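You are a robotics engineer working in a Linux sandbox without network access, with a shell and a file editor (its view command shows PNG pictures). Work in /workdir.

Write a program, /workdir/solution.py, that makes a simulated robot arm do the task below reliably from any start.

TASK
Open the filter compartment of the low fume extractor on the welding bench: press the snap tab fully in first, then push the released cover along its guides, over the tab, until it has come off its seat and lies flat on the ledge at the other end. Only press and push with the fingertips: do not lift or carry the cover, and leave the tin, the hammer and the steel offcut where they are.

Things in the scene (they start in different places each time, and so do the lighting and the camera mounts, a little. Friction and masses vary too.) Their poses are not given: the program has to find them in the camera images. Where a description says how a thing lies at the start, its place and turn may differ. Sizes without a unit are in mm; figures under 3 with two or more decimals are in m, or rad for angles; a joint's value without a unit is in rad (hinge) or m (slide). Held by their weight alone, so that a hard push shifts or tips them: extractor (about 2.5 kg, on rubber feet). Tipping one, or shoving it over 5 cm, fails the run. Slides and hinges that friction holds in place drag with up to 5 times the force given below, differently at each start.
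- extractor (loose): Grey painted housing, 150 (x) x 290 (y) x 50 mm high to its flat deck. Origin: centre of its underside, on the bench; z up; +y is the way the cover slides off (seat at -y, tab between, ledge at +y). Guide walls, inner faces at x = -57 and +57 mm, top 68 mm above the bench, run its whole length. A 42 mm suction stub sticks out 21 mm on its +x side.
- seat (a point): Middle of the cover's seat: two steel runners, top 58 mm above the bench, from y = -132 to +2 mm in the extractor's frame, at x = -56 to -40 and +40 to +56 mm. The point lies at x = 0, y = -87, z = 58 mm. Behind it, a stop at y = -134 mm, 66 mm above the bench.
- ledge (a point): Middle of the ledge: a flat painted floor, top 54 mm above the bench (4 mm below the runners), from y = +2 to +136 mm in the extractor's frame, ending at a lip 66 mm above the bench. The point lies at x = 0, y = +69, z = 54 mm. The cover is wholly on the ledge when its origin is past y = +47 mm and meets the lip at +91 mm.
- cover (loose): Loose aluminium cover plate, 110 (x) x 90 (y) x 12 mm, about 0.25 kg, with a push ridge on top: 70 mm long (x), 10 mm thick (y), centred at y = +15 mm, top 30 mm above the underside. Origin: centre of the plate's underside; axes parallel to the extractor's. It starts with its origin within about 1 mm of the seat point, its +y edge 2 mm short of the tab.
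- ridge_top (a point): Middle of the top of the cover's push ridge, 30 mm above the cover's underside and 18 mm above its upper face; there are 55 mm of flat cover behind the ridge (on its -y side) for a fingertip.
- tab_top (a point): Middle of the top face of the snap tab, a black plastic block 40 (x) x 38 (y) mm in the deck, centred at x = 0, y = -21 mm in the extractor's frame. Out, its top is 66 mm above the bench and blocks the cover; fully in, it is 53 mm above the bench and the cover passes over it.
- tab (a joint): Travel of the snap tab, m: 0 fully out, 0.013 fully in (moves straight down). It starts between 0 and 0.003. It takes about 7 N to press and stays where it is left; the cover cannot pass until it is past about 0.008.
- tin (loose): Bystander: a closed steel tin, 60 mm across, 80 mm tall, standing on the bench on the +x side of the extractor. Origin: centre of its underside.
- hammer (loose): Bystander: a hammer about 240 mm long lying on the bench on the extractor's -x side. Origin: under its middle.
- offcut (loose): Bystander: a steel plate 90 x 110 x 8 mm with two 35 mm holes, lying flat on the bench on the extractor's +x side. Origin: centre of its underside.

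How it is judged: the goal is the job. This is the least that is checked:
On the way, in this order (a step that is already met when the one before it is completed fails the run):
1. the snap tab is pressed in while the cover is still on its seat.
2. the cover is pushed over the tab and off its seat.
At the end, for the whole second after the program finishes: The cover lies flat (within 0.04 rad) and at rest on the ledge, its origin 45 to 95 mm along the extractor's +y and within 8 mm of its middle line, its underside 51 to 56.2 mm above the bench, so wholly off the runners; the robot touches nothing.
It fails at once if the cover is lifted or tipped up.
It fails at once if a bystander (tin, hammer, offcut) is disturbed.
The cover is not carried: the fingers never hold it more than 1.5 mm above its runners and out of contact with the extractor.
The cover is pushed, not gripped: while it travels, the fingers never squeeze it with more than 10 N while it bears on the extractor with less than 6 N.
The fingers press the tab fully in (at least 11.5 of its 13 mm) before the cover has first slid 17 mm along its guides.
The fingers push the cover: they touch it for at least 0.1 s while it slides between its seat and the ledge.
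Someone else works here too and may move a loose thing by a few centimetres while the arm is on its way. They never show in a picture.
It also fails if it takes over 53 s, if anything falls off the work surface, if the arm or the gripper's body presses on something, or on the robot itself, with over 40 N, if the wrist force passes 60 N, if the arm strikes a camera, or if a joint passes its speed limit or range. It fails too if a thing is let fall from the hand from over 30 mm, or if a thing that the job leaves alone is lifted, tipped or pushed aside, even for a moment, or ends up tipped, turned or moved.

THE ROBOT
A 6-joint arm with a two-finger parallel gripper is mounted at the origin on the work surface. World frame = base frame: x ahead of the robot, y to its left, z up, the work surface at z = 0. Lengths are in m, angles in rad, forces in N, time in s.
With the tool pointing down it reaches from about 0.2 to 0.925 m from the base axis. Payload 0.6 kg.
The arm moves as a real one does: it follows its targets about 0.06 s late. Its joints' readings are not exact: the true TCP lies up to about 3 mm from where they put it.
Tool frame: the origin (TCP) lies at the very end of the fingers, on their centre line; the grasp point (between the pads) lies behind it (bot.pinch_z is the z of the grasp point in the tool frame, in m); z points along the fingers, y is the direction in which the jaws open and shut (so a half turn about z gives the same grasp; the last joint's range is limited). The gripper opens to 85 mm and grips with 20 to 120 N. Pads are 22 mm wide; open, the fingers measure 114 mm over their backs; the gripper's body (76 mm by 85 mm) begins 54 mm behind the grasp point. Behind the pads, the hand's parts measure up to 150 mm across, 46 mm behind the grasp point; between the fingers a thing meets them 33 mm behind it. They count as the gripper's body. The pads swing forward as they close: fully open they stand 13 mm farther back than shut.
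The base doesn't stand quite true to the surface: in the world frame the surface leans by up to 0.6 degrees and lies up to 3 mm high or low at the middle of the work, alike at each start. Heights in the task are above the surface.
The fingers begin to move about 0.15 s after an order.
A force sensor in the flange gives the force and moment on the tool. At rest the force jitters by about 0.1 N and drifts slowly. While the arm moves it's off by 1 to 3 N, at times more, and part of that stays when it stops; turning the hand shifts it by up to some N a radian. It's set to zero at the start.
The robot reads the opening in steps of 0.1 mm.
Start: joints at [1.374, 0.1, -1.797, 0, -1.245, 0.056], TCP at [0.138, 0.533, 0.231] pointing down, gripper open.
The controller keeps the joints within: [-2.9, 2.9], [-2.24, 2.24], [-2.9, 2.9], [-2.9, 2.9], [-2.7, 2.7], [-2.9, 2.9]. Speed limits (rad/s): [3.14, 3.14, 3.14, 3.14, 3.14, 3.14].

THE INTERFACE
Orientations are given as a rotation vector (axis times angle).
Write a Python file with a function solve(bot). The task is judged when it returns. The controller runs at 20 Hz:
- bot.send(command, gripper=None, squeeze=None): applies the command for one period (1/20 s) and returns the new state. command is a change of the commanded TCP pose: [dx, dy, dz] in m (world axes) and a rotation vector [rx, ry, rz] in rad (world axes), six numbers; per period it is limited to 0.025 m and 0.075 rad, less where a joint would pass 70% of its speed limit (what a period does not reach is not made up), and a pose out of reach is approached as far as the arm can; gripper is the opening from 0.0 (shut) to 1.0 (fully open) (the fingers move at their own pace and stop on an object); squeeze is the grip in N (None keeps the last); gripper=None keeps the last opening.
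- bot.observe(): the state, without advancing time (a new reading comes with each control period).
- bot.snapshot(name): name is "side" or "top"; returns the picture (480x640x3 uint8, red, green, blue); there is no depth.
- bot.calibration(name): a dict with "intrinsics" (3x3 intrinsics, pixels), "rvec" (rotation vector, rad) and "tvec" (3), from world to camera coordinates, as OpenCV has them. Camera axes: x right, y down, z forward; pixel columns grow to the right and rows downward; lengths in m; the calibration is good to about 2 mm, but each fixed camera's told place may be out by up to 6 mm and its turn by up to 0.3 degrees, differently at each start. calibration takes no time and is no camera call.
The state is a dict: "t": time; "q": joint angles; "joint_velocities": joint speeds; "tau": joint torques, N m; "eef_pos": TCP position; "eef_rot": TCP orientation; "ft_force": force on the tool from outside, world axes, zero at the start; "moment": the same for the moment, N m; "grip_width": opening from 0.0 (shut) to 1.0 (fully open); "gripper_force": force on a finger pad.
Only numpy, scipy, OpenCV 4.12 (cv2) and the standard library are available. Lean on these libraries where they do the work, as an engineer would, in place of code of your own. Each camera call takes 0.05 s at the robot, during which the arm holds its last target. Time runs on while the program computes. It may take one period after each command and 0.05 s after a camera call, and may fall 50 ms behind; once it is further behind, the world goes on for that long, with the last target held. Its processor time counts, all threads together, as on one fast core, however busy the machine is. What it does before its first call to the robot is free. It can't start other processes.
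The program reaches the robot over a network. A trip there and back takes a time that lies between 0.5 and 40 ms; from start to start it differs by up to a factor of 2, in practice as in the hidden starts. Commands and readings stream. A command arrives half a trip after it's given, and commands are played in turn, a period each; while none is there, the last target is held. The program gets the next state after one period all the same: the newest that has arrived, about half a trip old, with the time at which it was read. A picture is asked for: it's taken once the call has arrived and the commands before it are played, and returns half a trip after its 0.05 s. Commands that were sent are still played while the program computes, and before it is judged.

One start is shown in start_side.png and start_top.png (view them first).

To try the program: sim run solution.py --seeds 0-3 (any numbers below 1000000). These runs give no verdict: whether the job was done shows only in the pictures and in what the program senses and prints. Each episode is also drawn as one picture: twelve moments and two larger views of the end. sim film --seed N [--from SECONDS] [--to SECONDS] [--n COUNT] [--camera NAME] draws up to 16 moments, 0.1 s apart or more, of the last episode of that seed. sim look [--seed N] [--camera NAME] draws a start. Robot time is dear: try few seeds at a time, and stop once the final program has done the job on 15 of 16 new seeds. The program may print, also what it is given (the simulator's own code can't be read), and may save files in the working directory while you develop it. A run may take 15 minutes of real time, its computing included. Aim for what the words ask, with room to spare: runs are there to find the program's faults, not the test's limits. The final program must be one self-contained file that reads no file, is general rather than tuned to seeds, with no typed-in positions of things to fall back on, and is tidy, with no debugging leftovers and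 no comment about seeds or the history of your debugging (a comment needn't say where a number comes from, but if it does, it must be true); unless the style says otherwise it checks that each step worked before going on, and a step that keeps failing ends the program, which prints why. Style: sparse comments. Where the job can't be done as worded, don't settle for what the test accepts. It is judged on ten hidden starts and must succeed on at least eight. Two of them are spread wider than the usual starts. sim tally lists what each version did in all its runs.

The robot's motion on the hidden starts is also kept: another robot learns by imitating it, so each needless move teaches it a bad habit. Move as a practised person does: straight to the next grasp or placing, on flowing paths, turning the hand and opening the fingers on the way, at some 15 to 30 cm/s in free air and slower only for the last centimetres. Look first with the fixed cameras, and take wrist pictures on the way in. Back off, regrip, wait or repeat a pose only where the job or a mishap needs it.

View /workdir/start_side.png

View /workdir/start_top.png

```bash
cd /workdir; ls -la; sim --help; python -V; nproc
```

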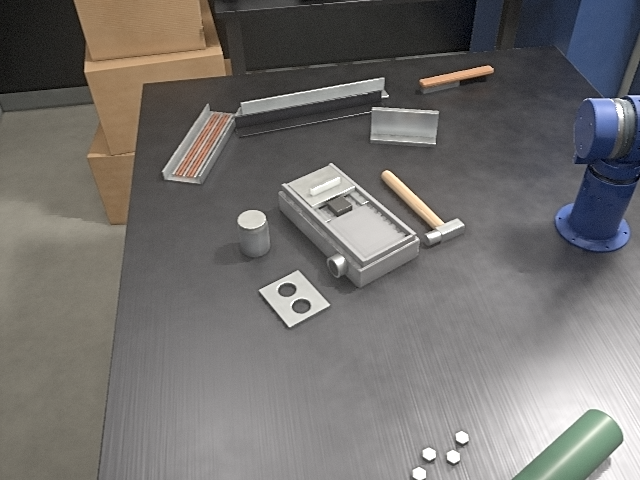

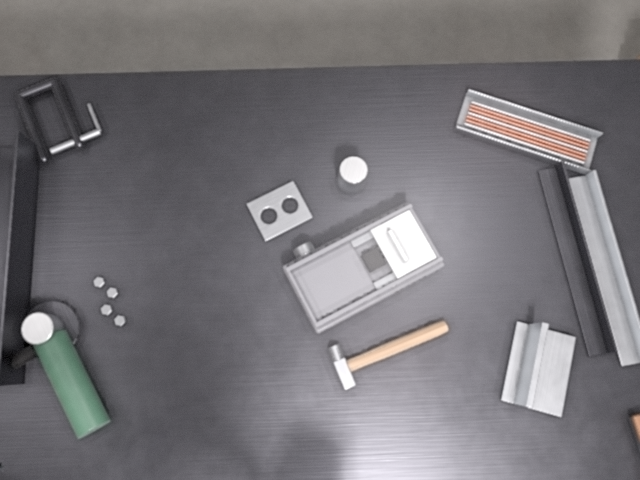

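```text
total 776
drwxr-xr-x  3 agent agent   4096 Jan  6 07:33 .
drwxr-xr-x 23 root  root    4096 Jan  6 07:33 ..
drwxr-xr-x  2 agent agent   4096 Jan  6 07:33 pics
-rw-r--r--  1 agent agent 412581 Jan  1  1970 start_side.png
-rw-r--r--  1 agent agent 367677 Jan  1  1970 start_top.png
usage: sim [-h] {run,look,film,tally} ...

positional arguments:
  {run,look,film,tally}

options:
  -h, --help            show this help message and exit
Python 3.13.15
4
```

```bash
cd /workdir; sim run --help; sim look --help; sim film --help; ls pics; python -c "
import cv2
for n,(x0,y0,x1,y1) in dict(side=(260,150,440,300),top=(270,190,460,345)).items():
    im=cv2.imread(f'start_{n}.png')[y0:y1,x0:x1]
    cv2.imwrite(f'/tmp/z_{n}.png',cv2.resize(im,None,fx=6,fy=6,interpolation=cv2.INTER_CUBIC))
"; pip list 2>/dev/null
```

View /tmp/z_side.png

View /tmp/z_top.png

```text
usage: sim run [-h] [--seeds SEEDS] [--film] program

positional arguments:
  program

options:
  -h, --help     show this help message and exit
  --seeds SEEDS
  --film
usage: sim look [-h] [--seed SEED] [--camera CAMERA]

options:
  -h, --help       show this help message and exit
  --seed SEED
  --camera CAMERA
usage: sim film [-h] [--seed SEED] [--from START] [--to STOP] [--n N]
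                [--camera CAMERA]

options:
  -h, --help       show this help message and exit
  --seed SEED
  --from START
  --to STOP
  --n N
  --camera CAMERA
```

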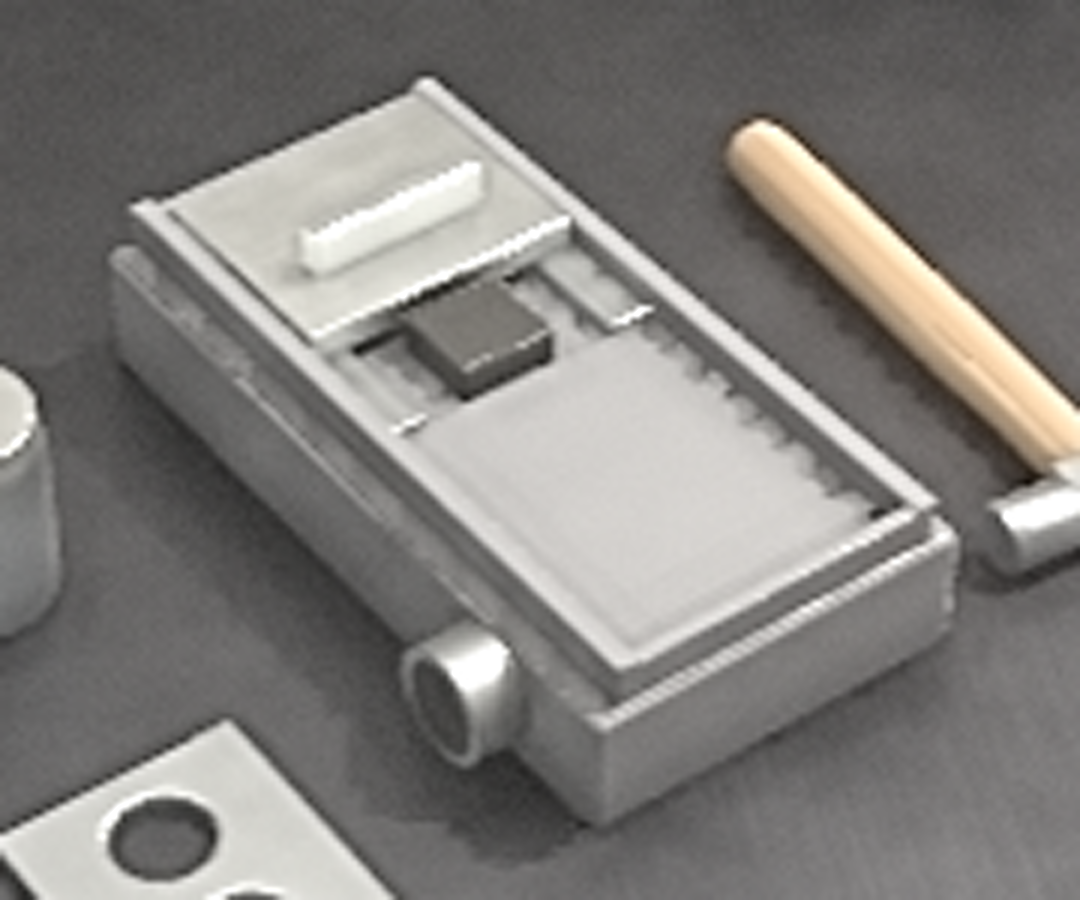

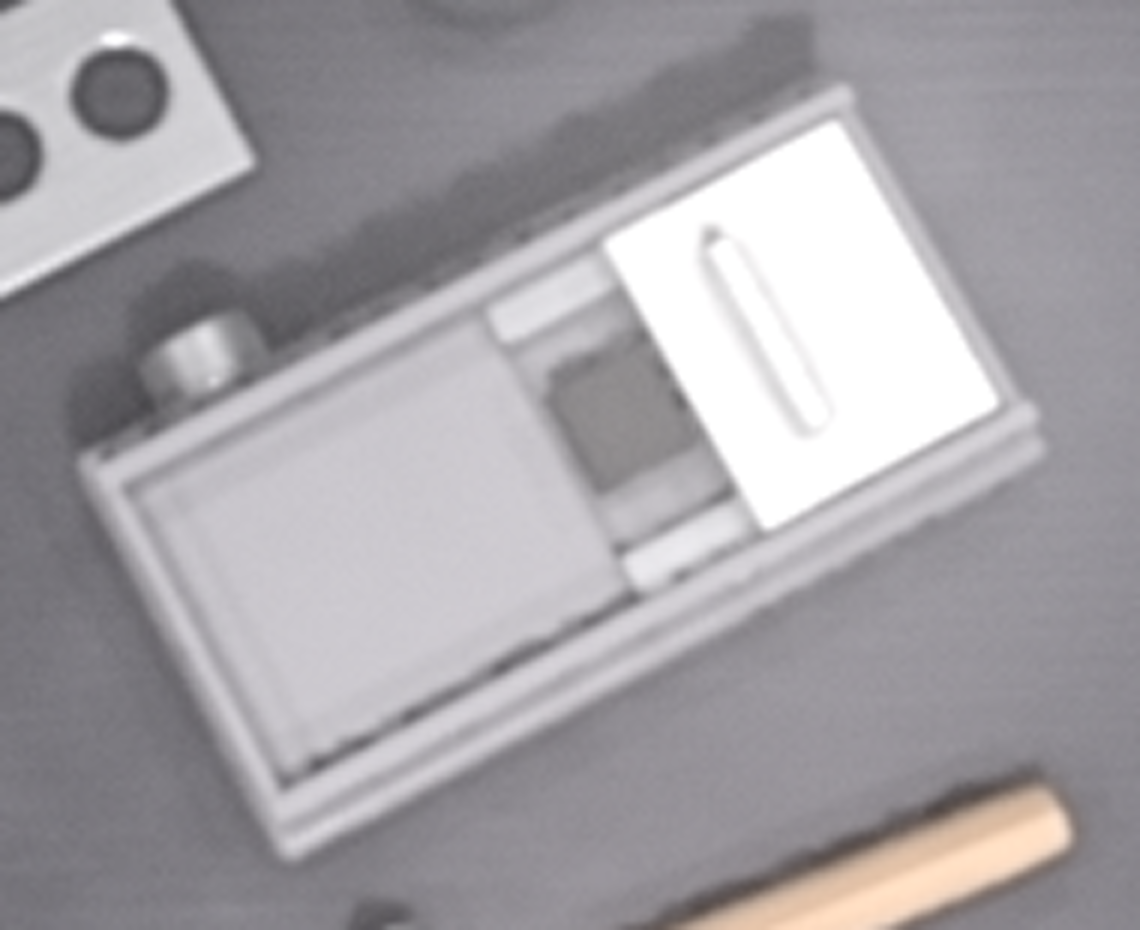

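```bash
cd /workdir; mkdir -p data; cat > grab.py <<'E'
import numpy as np, pickle, glob
def solve(bot):
    d={n:(bot.snapshot(n),bot.calibration(n)) for n in('top','side')}
    d['state']=bot.observe()
    k=len(glob.glob('/workdir/data/s*.pkl'))
    import os,time
    pickle.dump(d,open(f'/workdir/data/s{time.time_ns()}.pkl','wb'))
    print(d['top'][1],d['side'][1],d['state'],bot.pinch_z,[a for a in dir(bot) if a[0]!='_'])
E
time sim run grab.py --seeds 0-1; ls data pics; sim look --seed 5; sim tally
```

```text
seed 0: ran (1.46 s)
  peaks (forces smoothed over 0.04 s; joint_speed as a share of its limit): {'wrist_N': 0.02, 'joint_speed': 0.0}
  printed:
    {'intrinsics': array([[579.85603382,   0.        , 312.70572511],
           [  0.        , 579.85603382, 238.64554158],
           [  0.        ,   0.        ,   1.        ]]), 'rvec': array([ 2.10619385, -2.12290189,  0.20487081]), 'tvec': array([0.02159971, 0.56302751, 1.1128806 ])} {'intrinsics': array([[615.91475445,   0.        , 327.060687  ],
           [  0.        , 615.91475445, 239.59870456],
           [  0.        ,   0.        ,   1.        ]]), 'rvec': array([ 0.16559311,  2.81566479, -1.2247432 ]), 'tvec': array([0.55074534, 0.00617112, 1.26807696])} {'t': 0.15, 'q': array([ 1.37440270e+00,  9.98036035e-02, -1.79710998e+00,  6.14929519e-05,
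           -1.24475167e+00,  5.64014413e-02]), 'joint_velocities': array([-0.0002289 , -0.00036398,  0.00047799, -0.00076381, -0.00140909,
            0.00089971]), 'tau': array([ 1.57856360e-03, -1.92876688e+01,  1.47955433e+01, -4.57337680e-01,
            8.72856227e-03,  4.64255793e-03]), 'eef_pos': array([0.13751495, 0.53250215, 0.23130308]), 'eef_rot': array([ 2.48377356e+00,  1.92365546e+00, -1.46105982e-04]), 'ft_force': array([-0.00852967,  0.08285256, -0.07507591]), 'moment': array([ 0.00056206, -0.00464691,  0.00462296]), 'gripper_force': 0.0, 'grip_width': 0.9999765807962527} -0.0187 ['PlanningError', 'calibration', 'observe', 'pinch_z', 'send', 'snapshot']
seed 1: ran (1.47 s)
  peaks (forces smoothed over 0.04 s; joint_speed as a share of its limit): {'wrist_N': 0.02, 'joint_speed': 0.0}
  printed:
    {'intrinsics': array([[579.85603382,   0.        , 312.70572511],
           [  0.        , 579.85603382, 238.64554158],
           [  0.        ,   0.        ,   1.        ]]), 'rvec': array([ 2.06122632, -2.15154777,  0.20463942]), 'tvec': array([0.05613078, 0.55751928, 1.13240763])} {'intrinsics': array([[615.91475445,   0.        , 327.060687  ],
           [  0.        , 615.91475445, 239.59870456],
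           [  0.        ,   0.        ,   1.        ]]), 'rvec': array([ 0.23415882,  2.82947713, -1.22281033]), 'tvec': array([ 0.54421723, -0.02722654,  1.28969214])} {'t': 0.1583, 'q': array([ 1.37440698e+00,  9.98057208e-02, -1.79710711e+00,  6.71713264e-05,
           -1.24474434e+00,  5.64037362e-02]), 'joint_velocities': array([-3.35478160e-04, -7.65080920e-04, -2.83486219e-04, -4.01067625e-05,
           -9.39972651e-04, -1.50552769e-03]), 'tau': array([-6.95555678e-03, -1.92759791e+01,  1.48071944e+01, -4.40008042e-01,
            1.00619425e-02,  4.23746548e-03]), 'eef_pos': array([0.13751175, 0.53250644, 0.23130313]), 'eef_rot': array([-2.48377178e+00, -1.92365441e+00,  1.42065456e-04]), 'ft_force': array([ 0.00853329,  0.1746524 , -0.08495236]), 'moment': array([ 0.00512346, -0.00596214,  0.00765478]), 'gripper_force': 0.0, 'grip_width': 0.9999765807962527} -0.0187 ['PlanningError', 'calibration', 'observe', 'pinch_z', 'send', 'snapshot']
2 run
data:
s1799220832889379223.pkl
s1799220832889869524.pkl

pics:
picture: /workdir/pics/look_1.png
version 1, grab.py: 2 runs, on seeds 0-1; peak wrist force 0 N, highest fall 0 mm, largest shift of a thing to be left alone 0 mm
The program as it stands hasn't run.

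real	0m2.244s
user	0m0.016s
sys	0m0.012s
```

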